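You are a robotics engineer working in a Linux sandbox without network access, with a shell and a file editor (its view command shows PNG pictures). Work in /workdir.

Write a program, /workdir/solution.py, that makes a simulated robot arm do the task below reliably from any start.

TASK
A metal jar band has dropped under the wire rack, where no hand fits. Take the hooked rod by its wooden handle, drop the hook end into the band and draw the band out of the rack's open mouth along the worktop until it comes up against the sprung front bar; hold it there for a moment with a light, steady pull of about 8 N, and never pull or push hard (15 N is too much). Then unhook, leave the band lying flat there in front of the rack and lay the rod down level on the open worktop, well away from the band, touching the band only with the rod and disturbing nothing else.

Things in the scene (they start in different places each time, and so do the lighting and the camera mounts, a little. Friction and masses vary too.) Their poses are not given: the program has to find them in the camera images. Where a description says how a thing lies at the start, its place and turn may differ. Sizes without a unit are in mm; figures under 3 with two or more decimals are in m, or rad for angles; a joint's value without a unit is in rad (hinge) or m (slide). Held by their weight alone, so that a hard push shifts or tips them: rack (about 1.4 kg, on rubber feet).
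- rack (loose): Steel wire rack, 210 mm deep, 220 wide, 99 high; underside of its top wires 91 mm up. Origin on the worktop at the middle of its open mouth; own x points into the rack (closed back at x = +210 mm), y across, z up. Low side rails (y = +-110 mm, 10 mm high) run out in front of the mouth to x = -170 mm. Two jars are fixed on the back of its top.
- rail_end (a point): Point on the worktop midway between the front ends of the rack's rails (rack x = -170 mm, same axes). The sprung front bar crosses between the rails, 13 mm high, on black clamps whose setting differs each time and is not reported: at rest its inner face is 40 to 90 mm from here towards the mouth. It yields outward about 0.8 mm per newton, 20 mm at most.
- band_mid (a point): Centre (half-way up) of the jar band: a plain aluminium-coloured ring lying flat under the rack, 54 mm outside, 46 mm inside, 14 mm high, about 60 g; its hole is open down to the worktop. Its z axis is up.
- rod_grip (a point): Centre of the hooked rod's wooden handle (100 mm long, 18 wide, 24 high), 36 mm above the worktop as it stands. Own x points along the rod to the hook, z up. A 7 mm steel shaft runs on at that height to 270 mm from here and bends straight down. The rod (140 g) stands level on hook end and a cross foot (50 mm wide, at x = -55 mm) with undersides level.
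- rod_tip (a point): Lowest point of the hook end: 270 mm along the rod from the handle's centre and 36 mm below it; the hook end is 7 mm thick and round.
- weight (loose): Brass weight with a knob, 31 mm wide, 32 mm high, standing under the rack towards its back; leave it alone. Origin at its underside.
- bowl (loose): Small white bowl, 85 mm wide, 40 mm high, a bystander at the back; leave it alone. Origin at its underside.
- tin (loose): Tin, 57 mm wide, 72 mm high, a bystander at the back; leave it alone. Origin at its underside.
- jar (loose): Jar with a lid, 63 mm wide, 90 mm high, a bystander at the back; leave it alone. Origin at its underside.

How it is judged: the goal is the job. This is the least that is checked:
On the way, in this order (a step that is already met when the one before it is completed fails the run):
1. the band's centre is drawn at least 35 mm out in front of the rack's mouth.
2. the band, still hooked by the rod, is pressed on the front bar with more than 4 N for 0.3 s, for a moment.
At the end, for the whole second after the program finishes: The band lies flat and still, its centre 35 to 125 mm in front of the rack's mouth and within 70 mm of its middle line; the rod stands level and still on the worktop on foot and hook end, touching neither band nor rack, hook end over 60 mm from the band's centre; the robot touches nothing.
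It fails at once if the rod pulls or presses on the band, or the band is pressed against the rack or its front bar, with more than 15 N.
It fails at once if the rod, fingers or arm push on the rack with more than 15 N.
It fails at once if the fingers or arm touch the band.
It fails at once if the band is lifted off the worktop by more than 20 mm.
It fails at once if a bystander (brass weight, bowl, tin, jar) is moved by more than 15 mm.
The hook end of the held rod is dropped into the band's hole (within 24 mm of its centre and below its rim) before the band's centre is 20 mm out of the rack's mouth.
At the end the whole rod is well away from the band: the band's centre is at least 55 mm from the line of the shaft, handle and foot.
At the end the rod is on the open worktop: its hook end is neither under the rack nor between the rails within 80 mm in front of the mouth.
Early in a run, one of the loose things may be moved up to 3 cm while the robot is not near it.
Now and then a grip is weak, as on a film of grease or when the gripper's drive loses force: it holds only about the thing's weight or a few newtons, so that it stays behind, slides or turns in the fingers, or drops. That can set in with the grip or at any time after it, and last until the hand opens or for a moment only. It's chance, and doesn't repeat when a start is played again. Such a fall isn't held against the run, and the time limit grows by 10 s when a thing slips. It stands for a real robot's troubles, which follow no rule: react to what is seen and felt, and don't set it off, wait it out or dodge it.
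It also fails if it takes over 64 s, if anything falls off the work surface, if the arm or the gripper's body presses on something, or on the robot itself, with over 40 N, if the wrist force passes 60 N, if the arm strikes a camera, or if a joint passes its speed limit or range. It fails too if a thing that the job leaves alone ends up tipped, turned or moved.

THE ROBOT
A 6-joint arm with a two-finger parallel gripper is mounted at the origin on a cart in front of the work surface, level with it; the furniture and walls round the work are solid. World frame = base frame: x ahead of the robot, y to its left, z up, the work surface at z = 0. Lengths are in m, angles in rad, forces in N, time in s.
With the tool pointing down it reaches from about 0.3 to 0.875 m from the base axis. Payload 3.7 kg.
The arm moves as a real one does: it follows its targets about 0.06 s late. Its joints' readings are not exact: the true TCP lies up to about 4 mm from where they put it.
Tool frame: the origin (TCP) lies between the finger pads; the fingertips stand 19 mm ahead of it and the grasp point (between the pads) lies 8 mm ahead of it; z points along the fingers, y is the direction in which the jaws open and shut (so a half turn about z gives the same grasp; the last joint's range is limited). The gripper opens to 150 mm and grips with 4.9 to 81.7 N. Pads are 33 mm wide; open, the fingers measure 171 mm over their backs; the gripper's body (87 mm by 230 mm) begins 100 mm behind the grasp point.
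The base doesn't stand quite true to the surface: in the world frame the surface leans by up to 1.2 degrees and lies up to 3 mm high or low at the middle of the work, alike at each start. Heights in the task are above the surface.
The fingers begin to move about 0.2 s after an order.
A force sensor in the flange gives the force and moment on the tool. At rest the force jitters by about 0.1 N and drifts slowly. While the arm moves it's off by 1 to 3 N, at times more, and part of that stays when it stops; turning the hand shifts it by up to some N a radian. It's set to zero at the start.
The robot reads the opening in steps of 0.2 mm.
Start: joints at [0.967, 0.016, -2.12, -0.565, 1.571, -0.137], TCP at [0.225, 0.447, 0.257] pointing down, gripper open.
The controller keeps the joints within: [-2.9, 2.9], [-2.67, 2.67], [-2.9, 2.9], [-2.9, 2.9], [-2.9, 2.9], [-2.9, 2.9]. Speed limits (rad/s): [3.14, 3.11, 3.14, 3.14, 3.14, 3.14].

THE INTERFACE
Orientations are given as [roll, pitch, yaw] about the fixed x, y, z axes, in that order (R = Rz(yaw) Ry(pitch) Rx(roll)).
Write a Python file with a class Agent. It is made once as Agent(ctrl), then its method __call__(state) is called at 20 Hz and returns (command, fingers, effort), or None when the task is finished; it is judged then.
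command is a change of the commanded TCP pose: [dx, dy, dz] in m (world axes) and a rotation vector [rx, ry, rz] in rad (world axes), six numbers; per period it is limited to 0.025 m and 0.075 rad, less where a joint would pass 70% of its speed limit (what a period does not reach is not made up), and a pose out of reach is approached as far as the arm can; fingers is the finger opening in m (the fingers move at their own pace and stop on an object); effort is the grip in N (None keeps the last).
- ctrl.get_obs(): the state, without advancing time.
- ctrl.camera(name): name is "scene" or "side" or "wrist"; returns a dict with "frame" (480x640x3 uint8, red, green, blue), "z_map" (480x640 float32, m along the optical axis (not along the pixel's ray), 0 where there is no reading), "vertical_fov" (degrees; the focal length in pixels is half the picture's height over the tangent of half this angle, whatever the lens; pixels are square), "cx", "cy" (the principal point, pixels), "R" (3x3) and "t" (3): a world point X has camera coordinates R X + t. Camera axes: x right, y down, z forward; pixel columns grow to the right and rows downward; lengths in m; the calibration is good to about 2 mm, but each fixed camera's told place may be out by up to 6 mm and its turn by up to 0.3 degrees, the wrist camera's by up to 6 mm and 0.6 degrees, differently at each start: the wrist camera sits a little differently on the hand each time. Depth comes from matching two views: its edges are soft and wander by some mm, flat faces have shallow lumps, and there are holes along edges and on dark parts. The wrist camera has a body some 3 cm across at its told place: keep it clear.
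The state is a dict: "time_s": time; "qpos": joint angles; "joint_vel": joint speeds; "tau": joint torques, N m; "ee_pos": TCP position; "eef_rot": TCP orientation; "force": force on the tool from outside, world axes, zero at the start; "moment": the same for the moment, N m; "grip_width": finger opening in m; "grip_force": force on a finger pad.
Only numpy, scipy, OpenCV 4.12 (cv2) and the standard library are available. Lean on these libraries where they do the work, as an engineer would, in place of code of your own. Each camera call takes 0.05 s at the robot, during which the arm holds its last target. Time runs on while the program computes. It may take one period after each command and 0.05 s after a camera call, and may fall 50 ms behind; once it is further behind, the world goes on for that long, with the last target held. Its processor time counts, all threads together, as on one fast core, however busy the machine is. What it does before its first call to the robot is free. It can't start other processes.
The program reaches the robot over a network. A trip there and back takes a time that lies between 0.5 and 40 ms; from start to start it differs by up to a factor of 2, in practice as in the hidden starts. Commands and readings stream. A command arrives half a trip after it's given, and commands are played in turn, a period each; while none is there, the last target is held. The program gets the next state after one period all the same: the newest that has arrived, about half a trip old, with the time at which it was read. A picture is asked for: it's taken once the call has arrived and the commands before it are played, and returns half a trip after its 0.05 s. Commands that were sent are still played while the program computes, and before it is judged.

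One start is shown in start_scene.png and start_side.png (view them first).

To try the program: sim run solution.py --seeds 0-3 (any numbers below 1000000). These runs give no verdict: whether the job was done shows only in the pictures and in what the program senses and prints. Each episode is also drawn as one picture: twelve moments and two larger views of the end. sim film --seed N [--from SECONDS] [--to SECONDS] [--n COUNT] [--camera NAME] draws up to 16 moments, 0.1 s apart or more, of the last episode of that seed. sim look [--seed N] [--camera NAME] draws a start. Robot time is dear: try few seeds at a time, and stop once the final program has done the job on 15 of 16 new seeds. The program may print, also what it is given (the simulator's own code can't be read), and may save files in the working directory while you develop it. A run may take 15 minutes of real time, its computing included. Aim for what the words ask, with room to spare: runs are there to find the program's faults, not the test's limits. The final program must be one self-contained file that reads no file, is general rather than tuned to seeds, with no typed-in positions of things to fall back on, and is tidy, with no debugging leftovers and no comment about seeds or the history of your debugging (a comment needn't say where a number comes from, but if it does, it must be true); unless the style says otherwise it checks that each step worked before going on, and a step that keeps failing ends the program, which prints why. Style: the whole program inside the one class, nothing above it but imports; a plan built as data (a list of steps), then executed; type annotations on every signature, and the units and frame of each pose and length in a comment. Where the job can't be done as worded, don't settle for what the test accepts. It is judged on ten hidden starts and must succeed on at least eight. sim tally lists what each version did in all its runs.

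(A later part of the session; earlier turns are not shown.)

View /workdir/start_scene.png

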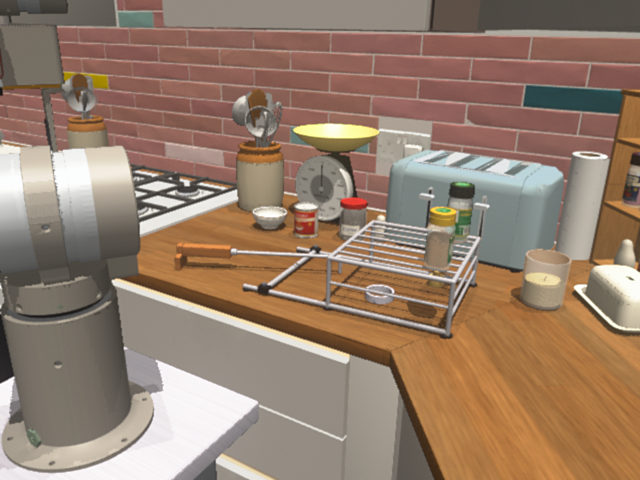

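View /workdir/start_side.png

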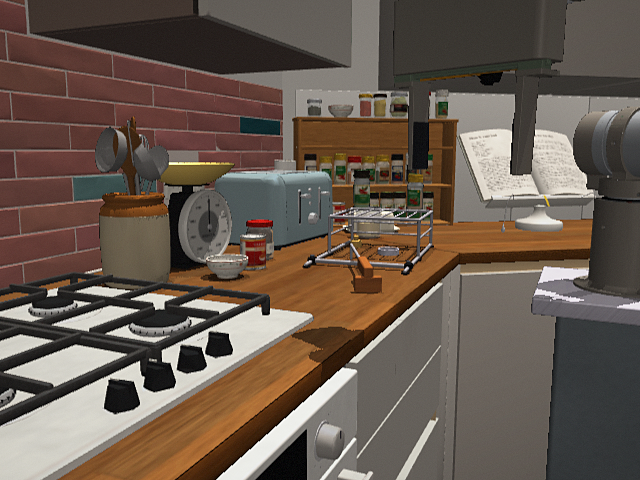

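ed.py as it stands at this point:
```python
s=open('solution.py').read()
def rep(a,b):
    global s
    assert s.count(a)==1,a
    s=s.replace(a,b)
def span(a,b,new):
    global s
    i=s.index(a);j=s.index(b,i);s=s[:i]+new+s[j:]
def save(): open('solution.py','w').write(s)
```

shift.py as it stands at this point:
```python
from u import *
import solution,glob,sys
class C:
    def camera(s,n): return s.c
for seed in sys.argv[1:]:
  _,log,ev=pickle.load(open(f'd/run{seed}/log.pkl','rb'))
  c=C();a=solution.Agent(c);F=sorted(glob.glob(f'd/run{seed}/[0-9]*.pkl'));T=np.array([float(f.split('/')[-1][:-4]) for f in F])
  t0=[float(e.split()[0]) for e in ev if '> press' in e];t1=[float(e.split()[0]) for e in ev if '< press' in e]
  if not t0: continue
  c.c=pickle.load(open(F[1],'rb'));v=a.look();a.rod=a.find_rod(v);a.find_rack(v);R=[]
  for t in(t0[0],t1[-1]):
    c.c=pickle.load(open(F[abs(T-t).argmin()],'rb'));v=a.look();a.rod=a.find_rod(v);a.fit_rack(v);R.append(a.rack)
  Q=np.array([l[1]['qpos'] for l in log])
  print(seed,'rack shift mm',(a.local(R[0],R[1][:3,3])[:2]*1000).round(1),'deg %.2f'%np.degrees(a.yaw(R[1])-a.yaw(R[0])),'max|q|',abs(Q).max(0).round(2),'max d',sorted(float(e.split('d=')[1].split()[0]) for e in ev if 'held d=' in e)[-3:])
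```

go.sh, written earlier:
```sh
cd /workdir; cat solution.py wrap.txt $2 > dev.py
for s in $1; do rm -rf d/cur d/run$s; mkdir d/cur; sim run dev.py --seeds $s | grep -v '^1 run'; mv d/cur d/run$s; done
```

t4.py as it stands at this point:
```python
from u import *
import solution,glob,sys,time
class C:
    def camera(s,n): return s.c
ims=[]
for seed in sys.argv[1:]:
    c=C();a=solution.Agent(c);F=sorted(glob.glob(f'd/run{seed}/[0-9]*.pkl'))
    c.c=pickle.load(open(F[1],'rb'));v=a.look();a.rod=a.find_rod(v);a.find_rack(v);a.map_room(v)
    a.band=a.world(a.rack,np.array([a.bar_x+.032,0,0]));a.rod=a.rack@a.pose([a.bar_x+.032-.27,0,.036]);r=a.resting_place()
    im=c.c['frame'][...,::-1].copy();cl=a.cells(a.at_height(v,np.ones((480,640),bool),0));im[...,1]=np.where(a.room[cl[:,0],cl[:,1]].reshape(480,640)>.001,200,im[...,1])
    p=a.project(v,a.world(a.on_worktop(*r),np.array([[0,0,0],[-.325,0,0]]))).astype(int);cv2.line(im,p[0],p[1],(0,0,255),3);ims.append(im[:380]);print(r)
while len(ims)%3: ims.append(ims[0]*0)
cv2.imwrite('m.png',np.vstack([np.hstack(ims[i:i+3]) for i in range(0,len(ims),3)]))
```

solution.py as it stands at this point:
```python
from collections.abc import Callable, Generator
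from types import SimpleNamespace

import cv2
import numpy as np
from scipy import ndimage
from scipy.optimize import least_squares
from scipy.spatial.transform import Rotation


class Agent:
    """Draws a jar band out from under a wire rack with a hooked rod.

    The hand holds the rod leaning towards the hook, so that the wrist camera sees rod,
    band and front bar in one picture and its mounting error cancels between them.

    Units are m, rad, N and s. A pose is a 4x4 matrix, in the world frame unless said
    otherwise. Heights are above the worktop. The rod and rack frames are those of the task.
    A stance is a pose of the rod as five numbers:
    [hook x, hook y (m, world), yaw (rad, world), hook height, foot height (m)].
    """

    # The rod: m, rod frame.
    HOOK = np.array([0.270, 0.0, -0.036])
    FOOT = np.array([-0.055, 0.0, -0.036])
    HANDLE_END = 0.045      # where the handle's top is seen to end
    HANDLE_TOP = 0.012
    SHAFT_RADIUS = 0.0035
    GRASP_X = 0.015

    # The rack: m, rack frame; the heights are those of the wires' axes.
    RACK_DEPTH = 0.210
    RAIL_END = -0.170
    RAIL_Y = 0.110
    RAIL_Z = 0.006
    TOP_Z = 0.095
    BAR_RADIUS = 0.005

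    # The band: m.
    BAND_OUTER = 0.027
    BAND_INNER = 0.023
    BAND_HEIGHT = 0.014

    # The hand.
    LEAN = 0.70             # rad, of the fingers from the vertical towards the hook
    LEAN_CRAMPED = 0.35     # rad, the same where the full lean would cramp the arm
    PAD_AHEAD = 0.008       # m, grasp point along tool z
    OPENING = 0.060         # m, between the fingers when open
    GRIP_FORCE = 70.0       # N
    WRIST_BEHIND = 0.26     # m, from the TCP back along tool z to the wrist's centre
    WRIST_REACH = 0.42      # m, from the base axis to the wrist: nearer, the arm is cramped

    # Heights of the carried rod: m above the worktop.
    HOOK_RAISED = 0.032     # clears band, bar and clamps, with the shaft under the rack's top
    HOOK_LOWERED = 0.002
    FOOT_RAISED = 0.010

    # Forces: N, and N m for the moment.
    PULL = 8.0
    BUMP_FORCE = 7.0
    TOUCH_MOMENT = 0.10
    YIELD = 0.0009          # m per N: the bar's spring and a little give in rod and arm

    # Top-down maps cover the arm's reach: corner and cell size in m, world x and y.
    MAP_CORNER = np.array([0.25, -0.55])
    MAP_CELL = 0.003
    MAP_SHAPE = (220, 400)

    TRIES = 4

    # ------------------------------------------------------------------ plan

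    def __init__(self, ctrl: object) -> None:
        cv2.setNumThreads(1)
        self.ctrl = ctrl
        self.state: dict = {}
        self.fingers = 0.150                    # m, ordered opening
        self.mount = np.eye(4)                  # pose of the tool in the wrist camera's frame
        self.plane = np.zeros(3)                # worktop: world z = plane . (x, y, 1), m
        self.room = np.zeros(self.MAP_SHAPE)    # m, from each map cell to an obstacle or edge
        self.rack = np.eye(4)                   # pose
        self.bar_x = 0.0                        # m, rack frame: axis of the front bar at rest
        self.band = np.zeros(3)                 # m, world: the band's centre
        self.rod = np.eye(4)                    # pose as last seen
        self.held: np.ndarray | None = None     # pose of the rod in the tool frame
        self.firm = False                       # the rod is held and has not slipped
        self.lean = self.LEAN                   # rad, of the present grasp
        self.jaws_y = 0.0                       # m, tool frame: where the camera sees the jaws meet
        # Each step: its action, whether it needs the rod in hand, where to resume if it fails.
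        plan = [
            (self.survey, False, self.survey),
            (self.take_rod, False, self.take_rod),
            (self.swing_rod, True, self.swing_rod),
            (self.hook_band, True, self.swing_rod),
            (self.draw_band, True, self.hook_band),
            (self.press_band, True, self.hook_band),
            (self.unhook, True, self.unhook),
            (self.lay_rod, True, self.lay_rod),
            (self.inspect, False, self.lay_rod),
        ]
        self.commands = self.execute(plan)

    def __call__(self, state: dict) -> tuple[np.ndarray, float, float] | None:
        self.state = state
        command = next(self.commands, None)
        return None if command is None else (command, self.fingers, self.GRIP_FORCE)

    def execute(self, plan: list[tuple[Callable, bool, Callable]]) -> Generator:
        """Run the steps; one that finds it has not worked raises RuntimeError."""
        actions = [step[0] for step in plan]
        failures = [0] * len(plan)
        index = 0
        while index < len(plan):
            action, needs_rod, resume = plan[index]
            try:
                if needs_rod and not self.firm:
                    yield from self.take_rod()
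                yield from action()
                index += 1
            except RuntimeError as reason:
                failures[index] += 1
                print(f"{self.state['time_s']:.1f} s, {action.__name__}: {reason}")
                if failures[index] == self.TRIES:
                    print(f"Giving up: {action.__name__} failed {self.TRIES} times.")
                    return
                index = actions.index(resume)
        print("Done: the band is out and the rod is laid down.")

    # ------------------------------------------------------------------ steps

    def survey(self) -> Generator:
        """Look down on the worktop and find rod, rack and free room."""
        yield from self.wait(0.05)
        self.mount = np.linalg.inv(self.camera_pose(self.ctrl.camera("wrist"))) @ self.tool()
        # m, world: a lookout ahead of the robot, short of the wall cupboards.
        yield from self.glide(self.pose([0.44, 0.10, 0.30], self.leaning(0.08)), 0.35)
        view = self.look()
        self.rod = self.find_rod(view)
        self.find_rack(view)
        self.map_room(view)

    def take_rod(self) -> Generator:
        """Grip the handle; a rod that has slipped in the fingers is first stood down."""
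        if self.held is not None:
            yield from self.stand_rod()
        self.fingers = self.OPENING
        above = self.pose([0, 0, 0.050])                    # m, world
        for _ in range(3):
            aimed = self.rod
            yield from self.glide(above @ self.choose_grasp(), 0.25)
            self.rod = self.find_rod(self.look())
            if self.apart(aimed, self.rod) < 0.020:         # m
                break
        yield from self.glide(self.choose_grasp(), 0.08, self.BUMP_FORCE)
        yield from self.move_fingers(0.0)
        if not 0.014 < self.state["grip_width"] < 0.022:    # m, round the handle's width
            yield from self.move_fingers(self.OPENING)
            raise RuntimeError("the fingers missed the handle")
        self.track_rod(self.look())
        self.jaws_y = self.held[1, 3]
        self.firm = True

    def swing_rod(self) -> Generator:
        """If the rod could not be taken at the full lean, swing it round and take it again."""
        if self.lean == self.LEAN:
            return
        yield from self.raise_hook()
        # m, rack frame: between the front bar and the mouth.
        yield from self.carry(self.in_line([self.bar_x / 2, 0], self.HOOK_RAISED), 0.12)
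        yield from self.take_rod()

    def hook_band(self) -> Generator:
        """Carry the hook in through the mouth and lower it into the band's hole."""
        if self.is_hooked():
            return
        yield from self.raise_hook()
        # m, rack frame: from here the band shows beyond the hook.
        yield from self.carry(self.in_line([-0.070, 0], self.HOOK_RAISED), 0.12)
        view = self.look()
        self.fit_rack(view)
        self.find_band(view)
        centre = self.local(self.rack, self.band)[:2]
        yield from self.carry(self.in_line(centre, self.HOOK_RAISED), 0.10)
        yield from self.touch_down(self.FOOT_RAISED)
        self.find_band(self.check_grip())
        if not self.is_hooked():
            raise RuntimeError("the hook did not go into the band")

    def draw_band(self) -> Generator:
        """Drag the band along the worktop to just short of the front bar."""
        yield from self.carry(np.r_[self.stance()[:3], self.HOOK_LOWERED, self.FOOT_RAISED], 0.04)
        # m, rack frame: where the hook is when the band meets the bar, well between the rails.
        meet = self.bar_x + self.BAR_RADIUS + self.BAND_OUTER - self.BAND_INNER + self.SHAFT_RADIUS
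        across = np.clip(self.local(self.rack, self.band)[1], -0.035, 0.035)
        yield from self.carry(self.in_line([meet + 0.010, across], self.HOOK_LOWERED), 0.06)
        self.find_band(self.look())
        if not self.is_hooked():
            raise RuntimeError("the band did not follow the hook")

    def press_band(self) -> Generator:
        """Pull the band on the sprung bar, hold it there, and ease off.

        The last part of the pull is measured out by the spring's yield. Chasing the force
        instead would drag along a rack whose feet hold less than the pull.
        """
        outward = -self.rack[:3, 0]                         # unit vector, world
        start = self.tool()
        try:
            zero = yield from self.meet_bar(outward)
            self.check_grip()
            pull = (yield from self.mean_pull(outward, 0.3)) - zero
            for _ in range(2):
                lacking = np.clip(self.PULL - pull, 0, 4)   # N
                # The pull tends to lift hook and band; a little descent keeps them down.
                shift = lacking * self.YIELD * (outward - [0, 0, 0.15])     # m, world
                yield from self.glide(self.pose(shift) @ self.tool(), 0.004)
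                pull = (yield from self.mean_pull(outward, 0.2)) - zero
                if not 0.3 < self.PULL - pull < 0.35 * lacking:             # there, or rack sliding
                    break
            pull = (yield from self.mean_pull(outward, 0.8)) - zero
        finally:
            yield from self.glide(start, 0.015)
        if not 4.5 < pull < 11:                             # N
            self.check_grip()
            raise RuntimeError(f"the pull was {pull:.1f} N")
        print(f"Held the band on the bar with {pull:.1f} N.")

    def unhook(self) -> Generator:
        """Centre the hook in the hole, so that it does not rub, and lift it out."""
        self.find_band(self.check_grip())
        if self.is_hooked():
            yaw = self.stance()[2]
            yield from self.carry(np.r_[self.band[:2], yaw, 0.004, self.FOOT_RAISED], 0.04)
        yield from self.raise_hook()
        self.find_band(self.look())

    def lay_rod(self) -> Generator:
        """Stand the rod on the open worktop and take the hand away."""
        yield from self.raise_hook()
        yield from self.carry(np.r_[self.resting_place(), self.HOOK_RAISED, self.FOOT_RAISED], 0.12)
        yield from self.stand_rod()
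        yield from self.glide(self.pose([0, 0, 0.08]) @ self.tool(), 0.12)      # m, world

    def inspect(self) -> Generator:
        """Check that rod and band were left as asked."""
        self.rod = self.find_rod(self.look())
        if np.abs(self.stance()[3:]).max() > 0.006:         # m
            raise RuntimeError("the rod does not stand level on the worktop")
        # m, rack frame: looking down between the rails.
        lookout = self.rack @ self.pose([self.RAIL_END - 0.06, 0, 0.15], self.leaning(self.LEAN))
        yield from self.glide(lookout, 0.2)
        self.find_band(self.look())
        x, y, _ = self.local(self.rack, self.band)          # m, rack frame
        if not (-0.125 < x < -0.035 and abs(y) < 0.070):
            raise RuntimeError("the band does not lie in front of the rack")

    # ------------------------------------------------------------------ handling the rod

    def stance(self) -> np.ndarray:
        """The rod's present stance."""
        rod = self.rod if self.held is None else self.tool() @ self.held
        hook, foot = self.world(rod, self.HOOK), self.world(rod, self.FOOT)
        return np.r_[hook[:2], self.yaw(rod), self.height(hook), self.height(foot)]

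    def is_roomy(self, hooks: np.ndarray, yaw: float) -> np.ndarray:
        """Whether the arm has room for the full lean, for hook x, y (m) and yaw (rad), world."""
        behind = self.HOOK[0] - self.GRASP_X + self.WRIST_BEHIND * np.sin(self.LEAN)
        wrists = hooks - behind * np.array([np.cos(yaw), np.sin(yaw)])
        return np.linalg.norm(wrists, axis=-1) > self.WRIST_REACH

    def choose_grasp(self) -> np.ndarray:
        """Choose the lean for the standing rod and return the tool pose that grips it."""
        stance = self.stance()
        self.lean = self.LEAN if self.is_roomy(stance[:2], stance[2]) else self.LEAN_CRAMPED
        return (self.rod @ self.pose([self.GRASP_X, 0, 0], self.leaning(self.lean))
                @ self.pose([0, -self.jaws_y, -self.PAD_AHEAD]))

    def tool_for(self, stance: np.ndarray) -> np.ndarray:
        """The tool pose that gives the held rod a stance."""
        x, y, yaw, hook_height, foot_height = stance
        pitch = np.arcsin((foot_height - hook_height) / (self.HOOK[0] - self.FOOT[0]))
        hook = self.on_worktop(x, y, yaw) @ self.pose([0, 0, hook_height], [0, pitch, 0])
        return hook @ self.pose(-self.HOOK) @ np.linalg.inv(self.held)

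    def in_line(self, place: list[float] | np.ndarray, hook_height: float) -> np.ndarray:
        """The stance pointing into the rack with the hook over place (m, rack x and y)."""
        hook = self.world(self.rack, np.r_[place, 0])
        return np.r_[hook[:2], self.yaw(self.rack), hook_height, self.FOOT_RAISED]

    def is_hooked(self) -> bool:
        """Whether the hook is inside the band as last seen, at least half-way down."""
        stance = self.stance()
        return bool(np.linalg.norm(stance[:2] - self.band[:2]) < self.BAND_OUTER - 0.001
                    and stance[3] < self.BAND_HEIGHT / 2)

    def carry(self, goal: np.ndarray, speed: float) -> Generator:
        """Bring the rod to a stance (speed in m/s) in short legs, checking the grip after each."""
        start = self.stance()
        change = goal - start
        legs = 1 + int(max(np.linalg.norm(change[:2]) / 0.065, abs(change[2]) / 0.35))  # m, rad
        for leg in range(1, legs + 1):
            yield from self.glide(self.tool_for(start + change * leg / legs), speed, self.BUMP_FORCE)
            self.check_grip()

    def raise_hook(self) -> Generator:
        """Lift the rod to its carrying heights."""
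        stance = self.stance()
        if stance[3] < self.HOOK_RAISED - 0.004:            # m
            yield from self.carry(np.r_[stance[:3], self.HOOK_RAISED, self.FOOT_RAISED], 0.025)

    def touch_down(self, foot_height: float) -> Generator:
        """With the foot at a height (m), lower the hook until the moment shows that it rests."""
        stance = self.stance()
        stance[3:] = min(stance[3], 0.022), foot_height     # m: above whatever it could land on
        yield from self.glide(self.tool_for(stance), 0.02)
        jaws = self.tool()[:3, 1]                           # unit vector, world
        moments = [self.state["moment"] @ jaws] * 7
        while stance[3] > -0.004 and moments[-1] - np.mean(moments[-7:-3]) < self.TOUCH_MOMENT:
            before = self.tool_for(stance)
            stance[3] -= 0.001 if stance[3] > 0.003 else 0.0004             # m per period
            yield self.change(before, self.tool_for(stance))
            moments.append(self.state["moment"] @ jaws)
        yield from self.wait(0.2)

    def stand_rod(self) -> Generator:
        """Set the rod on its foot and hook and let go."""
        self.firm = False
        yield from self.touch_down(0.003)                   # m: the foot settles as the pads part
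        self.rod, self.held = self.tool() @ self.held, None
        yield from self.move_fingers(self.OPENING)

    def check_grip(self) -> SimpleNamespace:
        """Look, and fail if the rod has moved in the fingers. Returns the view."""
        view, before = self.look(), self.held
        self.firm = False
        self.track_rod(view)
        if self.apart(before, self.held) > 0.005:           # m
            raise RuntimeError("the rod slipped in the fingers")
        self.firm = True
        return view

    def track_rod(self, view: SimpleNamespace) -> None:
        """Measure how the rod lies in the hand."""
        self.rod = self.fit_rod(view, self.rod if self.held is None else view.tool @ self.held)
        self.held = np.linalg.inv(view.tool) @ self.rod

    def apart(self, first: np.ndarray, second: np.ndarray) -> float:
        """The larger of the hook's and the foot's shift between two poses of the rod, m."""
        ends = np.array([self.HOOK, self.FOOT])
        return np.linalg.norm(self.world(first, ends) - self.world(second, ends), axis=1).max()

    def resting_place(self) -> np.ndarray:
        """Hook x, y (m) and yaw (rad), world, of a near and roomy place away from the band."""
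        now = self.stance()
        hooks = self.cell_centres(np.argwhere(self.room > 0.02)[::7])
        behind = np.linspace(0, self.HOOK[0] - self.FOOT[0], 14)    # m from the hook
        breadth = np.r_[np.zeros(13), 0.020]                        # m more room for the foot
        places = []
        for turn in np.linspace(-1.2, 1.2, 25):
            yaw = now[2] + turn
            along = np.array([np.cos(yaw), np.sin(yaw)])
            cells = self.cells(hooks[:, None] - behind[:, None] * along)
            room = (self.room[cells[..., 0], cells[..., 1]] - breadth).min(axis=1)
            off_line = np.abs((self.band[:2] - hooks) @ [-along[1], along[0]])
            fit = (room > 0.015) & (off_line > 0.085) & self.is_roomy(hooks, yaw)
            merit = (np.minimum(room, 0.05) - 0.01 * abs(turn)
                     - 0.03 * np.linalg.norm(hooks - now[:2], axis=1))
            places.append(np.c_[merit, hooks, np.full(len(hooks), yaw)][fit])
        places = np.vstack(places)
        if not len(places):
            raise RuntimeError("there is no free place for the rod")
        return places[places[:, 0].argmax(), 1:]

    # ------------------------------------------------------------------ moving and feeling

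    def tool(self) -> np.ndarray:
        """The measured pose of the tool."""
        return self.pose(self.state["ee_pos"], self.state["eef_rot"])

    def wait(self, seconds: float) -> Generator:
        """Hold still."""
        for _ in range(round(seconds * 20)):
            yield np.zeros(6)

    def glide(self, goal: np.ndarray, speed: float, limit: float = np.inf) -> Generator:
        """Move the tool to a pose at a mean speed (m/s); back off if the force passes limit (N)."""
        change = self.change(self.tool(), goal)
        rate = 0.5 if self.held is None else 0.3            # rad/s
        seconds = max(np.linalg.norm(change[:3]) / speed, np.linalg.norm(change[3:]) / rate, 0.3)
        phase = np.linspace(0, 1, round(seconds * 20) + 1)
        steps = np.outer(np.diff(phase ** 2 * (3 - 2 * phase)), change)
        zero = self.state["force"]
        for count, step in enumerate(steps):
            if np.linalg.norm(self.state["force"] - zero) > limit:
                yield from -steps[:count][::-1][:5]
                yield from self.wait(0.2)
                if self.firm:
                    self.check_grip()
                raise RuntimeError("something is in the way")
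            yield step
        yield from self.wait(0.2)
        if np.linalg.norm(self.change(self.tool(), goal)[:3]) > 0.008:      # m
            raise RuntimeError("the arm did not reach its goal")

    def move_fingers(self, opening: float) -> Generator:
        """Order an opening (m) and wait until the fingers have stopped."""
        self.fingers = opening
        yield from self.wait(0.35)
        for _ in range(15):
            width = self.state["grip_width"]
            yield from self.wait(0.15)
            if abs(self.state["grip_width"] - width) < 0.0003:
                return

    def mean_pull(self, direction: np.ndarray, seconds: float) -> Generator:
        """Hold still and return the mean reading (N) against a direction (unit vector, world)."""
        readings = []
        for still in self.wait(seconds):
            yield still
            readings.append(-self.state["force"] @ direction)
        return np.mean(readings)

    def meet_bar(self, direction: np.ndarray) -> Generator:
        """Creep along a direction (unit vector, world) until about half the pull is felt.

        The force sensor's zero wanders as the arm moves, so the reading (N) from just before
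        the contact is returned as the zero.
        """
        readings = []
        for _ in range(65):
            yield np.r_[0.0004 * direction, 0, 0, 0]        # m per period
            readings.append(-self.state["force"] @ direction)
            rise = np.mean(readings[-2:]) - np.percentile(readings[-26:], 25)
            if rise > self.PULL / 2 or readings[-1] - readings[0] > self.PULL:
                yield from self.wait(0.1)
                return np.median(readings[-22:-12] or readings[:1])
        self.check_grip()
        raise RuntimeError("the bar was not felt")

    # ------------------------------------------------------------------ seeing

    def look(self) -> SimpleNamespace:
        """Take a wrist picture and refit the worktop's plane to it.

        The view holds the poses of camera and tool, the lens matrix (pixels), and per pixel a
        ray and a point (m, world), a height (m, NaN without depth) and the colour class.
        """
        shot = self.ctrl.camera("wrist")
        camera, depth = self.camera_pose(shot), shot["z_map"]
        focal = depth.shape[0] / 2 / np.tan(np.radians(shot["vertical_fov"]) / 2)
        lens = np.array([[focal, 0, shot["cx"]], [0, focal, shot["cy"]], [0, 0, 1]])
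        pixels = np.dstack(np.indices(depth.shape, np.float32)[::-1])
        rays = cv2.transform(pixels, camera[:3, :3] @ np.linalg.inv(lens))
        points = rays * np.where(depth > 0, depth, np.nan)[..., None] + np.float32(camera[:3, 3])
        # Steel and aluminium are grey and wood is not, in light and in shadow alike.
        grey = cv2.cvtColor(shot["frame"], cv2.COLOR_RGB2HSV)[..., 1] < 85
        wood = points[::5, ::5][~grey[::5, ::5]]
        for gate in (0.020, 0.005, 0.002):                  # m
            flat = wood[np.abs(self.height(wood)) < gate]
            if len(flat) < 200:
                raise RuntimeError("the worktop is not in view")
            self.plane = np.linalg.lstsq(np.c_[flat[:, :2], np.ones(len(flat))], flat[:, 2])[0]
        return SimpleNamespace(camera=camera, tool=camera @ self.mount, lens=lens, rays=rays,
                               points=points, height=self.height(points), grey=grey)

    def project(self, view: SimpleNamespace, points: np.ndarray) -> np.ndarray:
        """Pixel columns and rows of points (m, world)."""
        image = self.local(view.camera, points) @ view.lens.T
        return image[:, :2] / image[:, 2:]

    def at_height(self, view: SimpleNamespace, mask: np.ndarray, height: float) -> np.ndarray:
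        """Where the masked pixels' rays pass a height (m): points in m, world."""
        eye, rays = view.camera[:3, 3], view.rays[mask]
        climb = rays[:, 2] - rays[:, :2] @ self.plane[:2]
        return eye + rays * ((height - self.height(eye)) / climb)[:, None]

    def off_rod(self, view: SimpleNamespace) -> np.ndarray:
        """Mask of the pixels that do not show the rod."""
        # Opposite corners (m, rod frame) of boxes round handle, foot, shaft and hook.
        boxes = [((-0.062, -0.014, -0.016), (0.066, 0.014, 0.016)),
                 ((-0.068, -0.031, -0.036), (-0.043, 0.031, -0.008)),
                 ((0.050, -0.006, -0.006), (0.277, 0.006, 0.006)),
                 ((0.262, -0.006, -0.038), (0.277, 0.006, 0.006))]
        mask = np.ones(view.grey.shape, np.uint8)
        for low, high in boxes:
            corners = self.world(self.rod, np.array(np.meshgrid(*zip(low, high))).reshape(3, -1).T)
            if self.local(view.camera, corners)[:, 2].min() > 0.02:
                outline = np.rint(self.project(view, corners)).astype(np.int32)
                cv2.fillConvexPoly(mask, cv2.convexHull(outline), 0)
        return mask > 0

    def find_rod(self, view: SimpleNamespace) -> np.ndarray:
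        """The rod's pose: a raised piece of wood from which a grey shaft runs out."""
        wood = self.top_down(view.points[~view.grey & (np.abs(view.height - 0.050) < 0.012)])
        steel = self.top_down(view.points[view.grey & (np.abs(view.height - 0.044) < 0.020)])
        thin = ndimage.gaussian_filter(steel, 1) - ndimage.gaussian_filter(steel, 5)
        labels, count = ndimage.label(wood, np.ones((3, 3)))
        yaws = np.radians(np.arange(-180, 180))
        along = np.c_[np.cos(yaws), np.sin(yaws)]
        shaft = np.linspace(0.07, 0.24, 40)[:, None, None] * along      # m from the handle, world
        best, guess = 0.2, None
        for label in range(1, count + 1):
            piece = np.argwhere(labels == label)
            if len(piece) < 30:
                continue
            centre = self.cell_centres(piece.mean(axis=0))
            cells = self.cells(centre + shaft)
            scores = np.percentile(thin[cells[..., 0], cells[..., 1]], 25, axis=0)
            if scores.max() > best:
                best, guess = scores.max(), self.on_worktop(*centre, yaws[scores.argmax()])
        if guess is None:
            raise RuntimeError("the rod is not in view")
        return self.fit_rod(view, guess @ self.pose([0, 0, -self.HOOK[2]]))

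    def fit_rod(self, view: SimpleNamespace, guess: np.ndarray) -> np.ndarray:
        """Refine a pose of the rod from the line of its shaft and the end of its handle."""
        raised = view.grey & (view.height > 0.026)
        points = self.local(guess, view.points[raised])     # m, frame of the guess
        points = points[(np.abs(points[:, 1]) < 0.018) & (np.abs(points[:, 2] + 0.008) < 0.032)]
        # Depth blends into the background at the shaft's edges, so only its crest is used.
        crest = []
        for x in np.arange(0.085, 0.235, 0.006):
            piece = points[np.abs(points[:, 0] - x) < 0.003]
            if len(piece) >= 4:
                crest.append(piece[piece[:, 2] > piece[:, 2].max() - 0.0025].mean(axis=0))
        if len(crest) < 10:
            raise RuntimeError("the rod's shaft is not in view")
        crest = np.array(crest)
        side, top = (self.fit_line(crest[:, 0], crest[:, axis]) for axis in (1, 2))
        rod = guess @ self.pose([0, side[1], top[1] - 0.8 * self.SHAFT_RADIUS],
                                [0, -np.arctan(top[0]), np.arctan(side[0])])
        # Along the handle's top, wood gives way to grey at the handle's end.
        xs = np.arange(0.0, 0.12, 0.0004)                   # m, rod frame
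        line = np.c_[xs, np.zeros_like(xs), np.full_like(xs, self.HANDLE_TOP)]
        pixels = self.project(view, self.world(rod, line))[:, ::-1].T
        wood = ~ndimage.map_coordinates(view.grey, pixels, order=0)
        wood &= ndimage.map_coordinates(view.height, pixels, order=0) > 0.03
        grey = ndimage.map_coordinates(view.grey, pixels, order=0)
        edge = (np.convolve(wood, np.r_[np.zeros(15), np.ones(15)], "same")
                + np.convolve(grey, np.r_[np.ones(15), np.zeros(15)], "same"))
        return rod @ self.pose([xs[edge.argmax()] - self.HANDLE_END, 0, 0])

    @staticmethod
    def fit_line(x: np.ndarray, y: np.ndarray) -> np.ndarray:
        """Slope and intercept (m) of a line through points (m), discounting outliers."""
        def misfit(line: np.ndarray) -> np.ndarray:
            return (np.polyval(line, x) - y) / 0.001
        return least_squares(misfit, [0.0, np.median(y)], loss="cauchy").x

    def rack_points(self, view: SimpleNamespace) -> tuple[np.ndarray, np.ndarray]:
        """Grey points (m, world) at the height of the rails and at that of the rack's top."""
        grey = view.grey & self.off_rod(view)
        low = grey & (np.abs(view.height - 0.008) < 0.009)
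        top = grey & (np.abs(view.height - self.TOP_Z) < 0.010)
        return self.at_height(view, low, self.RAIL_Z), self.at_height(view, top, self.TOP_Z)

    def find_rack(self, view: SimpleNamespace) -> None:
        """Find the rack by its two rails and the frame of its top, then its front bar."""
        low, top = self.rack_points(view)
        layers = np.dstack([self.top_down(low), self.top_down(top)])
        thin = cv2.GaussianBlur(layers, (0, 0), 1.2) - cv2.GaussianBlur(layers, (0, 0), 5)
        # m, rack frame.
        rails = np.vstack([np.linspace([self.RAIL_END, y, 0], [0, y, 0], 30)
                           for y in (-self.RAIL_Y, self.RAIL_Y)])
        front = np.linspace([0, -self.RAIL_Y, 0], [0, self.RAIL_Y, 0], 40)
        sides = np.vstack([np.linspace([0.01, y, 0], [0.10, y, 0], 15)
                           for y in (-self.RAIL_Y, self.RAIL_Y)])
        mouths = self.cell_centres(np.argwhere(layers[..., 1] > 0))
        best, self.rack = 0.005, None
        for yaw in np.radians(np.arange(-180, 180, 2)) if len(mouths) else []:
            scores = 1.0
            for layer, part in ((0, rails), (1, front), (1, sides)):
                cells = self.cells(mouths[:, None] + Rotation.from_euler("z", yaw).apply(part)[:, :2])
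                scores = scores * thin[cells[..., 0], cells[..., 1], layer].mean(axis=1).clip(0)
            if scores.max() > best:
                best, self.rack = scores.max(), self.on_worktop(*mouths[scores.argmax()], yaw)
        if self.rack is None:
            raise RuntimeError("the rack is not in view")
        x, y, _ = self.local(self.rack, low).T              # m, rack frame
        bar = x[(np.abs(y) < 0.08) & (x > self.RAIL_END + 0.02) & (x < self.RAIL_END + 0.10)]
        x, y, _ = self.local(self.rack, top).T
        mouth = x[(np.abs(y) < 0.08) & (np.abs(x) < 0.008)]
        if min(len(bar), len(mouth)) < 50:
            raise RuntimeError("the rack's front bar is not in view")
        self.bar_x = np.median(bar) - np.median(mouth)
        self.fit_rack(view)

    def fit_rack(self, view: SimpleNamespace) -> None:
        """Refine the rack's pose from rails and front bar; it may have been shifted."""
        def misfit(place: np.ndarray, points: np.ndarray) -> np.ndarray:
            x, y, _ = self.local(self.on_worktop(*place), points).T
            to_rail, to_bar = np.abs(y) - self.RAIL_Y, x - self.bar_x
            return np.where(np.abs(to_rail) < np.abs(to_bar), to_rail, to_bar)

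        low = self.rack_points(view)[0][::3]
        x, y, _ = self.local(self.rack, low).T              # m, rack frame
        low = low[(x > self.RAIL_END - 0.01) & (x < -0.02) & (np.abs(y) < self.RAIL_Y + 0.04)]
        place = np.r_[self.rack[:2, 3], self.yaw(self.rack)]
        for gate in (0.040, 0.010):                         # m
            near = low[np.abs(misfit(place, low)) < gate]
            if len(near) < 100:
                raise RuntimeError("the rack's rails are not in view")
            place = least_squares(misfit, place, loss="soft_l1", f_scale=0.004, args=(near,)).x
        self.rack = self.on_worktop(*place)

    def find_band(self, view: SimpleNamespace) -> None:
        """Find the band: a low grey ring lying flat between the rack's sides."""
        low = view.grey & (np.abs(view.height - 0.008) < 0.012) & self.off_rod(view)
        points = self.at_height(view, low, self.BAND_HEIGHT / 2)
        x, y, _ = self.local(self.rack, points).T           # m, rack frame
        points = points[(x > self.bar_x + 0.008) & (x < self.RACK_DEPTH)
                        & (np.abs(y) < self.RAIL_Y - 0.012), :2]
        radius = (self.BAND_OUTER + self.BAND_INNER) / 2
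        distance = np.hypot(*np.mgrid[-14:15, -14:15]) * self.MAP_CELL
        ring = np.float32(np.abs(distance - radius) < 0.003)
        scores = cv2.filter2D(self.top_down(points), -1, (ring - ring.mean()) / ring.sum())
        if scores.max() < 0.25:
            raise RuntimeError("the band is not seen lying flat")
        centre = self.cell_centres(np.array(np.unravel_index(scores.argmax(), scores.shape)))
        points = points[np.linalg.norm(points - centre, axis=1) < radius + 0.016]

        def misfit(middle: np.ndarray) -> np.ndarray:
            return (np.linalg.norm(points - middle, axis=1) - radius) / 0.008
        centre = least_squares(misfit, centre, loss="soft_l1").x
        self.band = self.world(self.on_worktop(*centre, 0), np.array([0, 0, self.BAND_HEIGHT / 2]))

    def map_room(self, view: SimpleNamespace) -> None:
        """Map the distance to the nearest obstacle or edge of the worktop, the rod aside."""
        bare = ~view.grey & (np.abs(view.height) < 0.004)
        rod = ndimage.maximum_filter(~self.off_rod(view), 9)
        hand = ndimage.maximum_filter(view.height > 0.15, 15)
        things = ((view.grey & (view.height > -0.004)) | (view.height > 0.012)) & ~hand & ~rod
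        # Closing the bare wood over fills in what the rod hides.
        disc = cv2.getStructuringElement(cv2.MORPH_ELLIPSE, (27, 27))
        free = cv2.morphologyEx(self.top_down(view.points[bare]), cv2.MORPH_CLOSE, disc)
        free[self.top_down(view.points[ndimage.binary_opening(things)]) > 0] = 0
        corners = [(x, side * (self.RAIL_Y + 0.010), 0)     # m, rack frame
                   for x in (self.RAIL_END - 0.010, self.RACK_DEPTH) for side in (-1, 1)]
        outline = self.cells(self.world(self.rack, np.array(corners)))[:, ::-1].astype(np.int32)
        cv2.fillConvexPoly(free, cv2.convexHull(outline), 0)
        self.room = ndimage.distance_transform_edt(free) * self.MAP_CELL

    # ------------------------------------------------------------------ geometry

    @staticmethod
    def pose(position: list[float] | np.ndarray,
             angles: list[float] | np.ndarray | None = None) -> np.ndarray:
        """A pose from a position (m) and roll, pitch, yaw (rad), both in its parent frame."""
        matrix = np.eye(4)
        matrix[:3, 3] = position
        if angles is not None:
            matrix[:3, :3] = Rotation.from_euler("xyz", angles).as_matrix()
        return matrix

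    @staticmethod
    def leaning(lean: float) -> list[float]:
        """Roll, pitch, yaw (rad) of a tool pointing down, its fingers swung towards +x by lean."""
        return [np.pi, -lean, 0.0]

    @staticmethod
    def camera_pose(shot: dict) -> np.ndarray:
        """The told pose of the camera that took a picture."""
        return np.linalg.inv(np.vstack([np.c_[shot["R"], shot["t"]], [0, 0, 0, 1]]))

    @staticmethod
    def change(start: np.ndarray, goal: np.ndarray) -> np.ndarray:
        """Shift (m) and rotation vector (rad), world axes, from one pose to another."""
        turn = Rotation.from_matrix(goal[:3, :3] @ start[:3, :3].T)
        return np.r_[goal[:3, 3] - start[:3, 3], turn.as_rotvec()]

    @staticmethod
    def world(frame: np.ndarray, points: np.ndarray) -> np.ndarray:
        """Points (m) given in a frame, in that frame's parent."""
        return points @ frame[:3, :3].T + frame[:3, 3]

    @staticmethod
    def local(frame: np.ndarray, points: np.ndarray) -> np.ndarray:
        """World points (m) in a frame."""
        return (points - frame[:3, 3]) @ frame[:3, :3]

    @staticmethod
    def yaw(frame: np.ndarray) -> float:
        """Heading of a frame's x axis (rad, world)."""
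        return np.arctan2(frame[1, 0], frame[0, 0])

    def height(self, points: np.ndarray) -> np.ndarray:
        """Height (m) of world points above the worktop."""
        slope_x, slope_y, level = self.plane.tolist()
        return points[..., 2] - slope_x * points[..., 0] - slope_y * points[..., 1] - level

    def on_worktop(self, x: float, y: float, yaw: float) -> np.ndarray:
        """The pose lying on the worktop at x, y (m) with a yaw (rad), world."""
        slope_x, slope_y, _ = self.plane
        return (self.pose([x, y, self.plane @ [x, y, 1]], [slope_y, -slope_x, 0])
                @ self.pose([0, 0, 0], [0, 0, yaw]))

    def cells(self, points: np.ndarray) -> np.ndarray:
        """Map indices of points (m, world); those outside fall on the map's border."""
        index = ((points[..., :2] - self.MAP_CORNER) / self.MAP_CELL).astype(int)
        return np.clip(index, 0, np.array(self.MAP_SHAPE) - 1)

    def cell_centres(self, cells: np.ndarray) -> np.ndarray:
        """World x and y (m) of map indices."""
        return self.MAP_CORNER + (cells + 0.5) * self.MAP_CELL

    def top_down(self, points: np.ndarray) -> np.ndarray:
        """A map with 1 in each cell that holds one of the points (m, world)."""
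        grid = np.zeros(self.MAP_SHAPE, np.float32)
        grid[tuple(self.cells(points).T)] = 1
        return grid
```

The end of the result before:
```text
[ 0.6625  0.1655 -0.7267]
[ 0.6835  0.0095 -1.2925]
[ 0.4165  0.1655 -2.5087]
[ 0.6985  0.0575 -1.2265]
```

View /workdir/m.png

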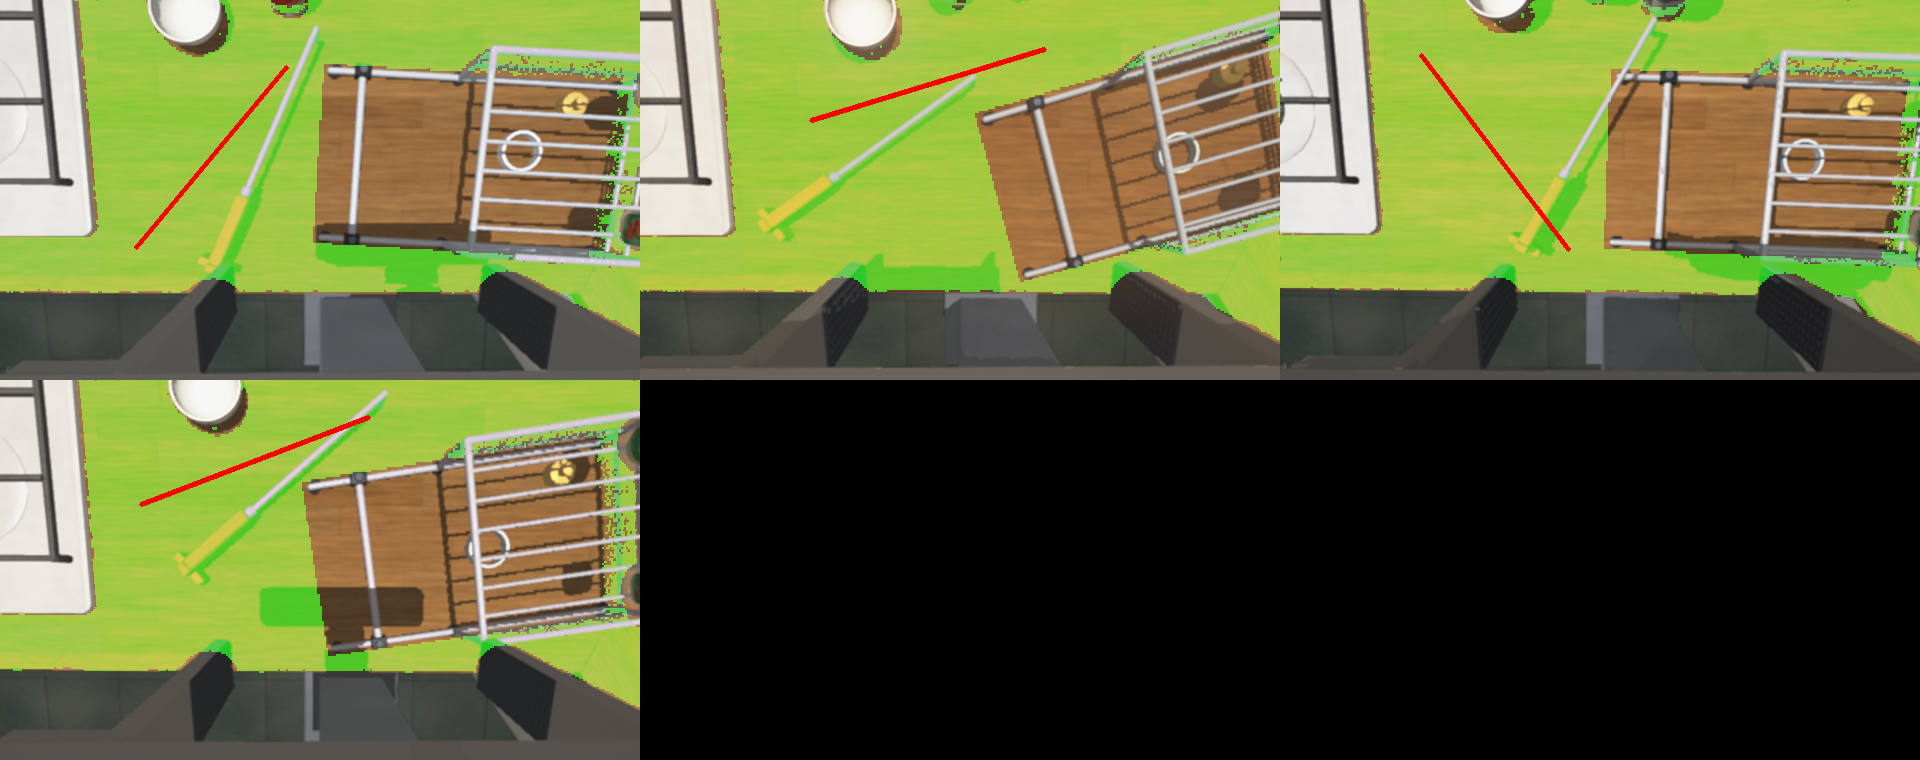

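```bash
cd /workdir; python3 - <<'E'
from ed import *
rep("        self.room = np.zeros(self.MAP_SHAPE)    # m, from each map cell to an obstacle or edge","        self.free = np.zeros(self.MAP_SHAPE)    # map: 1 where the worktop is free")
rep("        self.map_room(view)","        self.map_worktop(view)")
span("    def map_room(","    # ------------------------------------------------------------------ geometry",'''    def map_worktop(self, view: SimpleNamespace) -> None:
        """Map the free worktop; closing the bare wood over fills in what the rod hides."""
        bare = self.top_down(view.points[~view.grey & (np.abs(view.height) < 0.004)])
        disc = cv2.getStructuringElement(cv2.MORPH_ELLIPSE, (27, 27))
        self.free = cv2.morphologyEx(bare, cv2.MORPH_CLOSE, disc)
        self.map_things(view)

    def map_things(self, view: SimpleNamespace) -> None:
        """Strike what stands on the worktop, the rod aside, off the free map."""
        hand = self.local(view.tool, view.points)[..., 2] < 0.025           # m, tool frame
        own = ndimage.maximum_filter(hand | ~self.off_rod(view), 13)
        things = (view.height > np.where(view.grey, -0.004, 0.012)) & (view.height < 0.05) & ~own
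        self.free[self.top_down(view.points[ndimage.binary_erosion(things)]) > 0] = 0

    def room(self) -> np.ndarray:
        """A map of the distance (m) to the nearest thing, the rack or the worktop's edge."""
        corners = [(x, side * (self.RAIL_Y + 0.010), 0)     # m, rack frame
                   for x in (self.RAIL_END - 0.010, self.RACK_DEPTH) for side in (-1, 1)]
        outline = self.cells(self.world(self.rack, np.array(corners)))[:, ::-1].astype(np.int32)
        free = cv2.fillConvexPoly(self.free.copy(), cv2.convexHull(outline), 0)
        return ndimage.distance_transform_edt(free) * self.MAP_CELL

''')
rep("            self.rod = self.find_rod(self.look())\n","            view = self.look()\n            self.rod = self.find_rod(view)\n")
rep('''                break
        yield from self.glide(self.choose''','''                break
        self.map_things(view)
        yield from self.glide(self.choose''')
rep('''        now = self.stance()
        hooks = self.cell_centres(np.argwhere(self.room > 0.02)[::7])''','''        now, room_map = self.stance(), self.room()
        hooks = self.cell_centres(np.argwhere(room_map > 0.02)[::7])''')
rep('''        for turn in np.linspace(-1.2, 1.2, 25):
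            yaw = now[2] + turn
''','''        for yaw in np.linspace(-1.3, 1.3, 27):              # the handle stays on the robot's side
''')
rep("(self.room[cells","(room_map[cells");rep("abs(turn)","abs(yaw - now[2])")
save()
E
sed -i "s/a.map_room(v)/a.map_worktop(v);c0=c.c;c.c=pickle.load(open(F[2],'rb'));w=a.look();a.rod=a.find_rod(w);a.map_things(w);c.c=c0/; s/a.room\[/a.room()[/" t4.py; python3 t4.py 0 1 2 3; bash go.sh "0 4 5 6"; python3 shift.py 0 4 5 6
```

View /workdir/m.png

```text
[ 0.6745  0.1595 -0.7   ]
[ 0.6775  0.0305 -1.3   ]
[ 0.6835  0.1505 -0.7   ]
[ 0.6985  0.0575 -1.2   ]
seed 0: ran (39.33 s, 0.28 s of it while the program computed)
  peaks (forces smoothed over 0.04 s; joint_speed as a share of its limit): {'wrist_N': 7.74, 'joint_speed': 0.7}
  printed:
    Held the band on the bar with 7.8 N.
    Done: the band is out and the rod is laid down.
seed 0 drawn, picture: /workdir/pics/film_14_0.png
seed 4: ran (44.36 s, 0.31 s of it while the program computed)
  peaks (forces smoothed over 0.04 s; joint_speed as a share of its limit): {'wrist_N': 7.83, 'joint_speed': 0.55}
  printed:
    7.5 s, hook_band: the rod slipped in the fingers
    Held the band on the bar with 7.8 N.
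    Done: the band is out and the rod is laid down.
seed 4 drawn, picture: /workdir/pics/film_15_4.png
seed 5: ran (35.82 s, 0.27 s of it while the program computed)
  peaks (forces smoothed over 0.04 s; joint_speed as a share of its limit): {'wrist_N': 8.05, 'joint_speed': 0.37}
  printed:
    Held the band on the bar with 6.6 N.
    Done: the band is out and the rod is laid down.
seed 5 drawn, picture: /workdir/pics/film_16_5.png
seed 6: ran (35.64 s, 0.21 s of it while the program computed)
  peaks (forces smoothed over 0.04 s; joint_speed as a share of its limit): {'wrist_N': 7.5, 'joint_speed': 0.36}
  printed:
    Held the band on the bar with 6.3 N.
    Done: the band is out and the rod is laid down.
seed 6 drawn, picture: /workdir/pics/film_17_6.png
0 rack shift mm [0.3 0. ] deg -0.01 max|q| [0.97 1.18 2.62 2.55 1.57 2.38] max d [1.2, 1.2, 1.3]
4 rack shift mm [0.1 0.1] deg 0.04 max|q| [0.97 0.97 2.53 1.99 1.57 2.29] max d [1.2, 1.5, 33.1]
5 rack shift mm [-1.4 -0.2] deg -0.11 max|q| [0.97 0.86 2.44 1.5  1.57 2.36] max d [1.3, 1.4, 1.5]
6 rack shift mm [-1.1 -0.2] deg -0.03 max|q| [0.97 0.83 2.44 1.34 1.57 2.23] max d [1.2, 1.2, 1.5]
```

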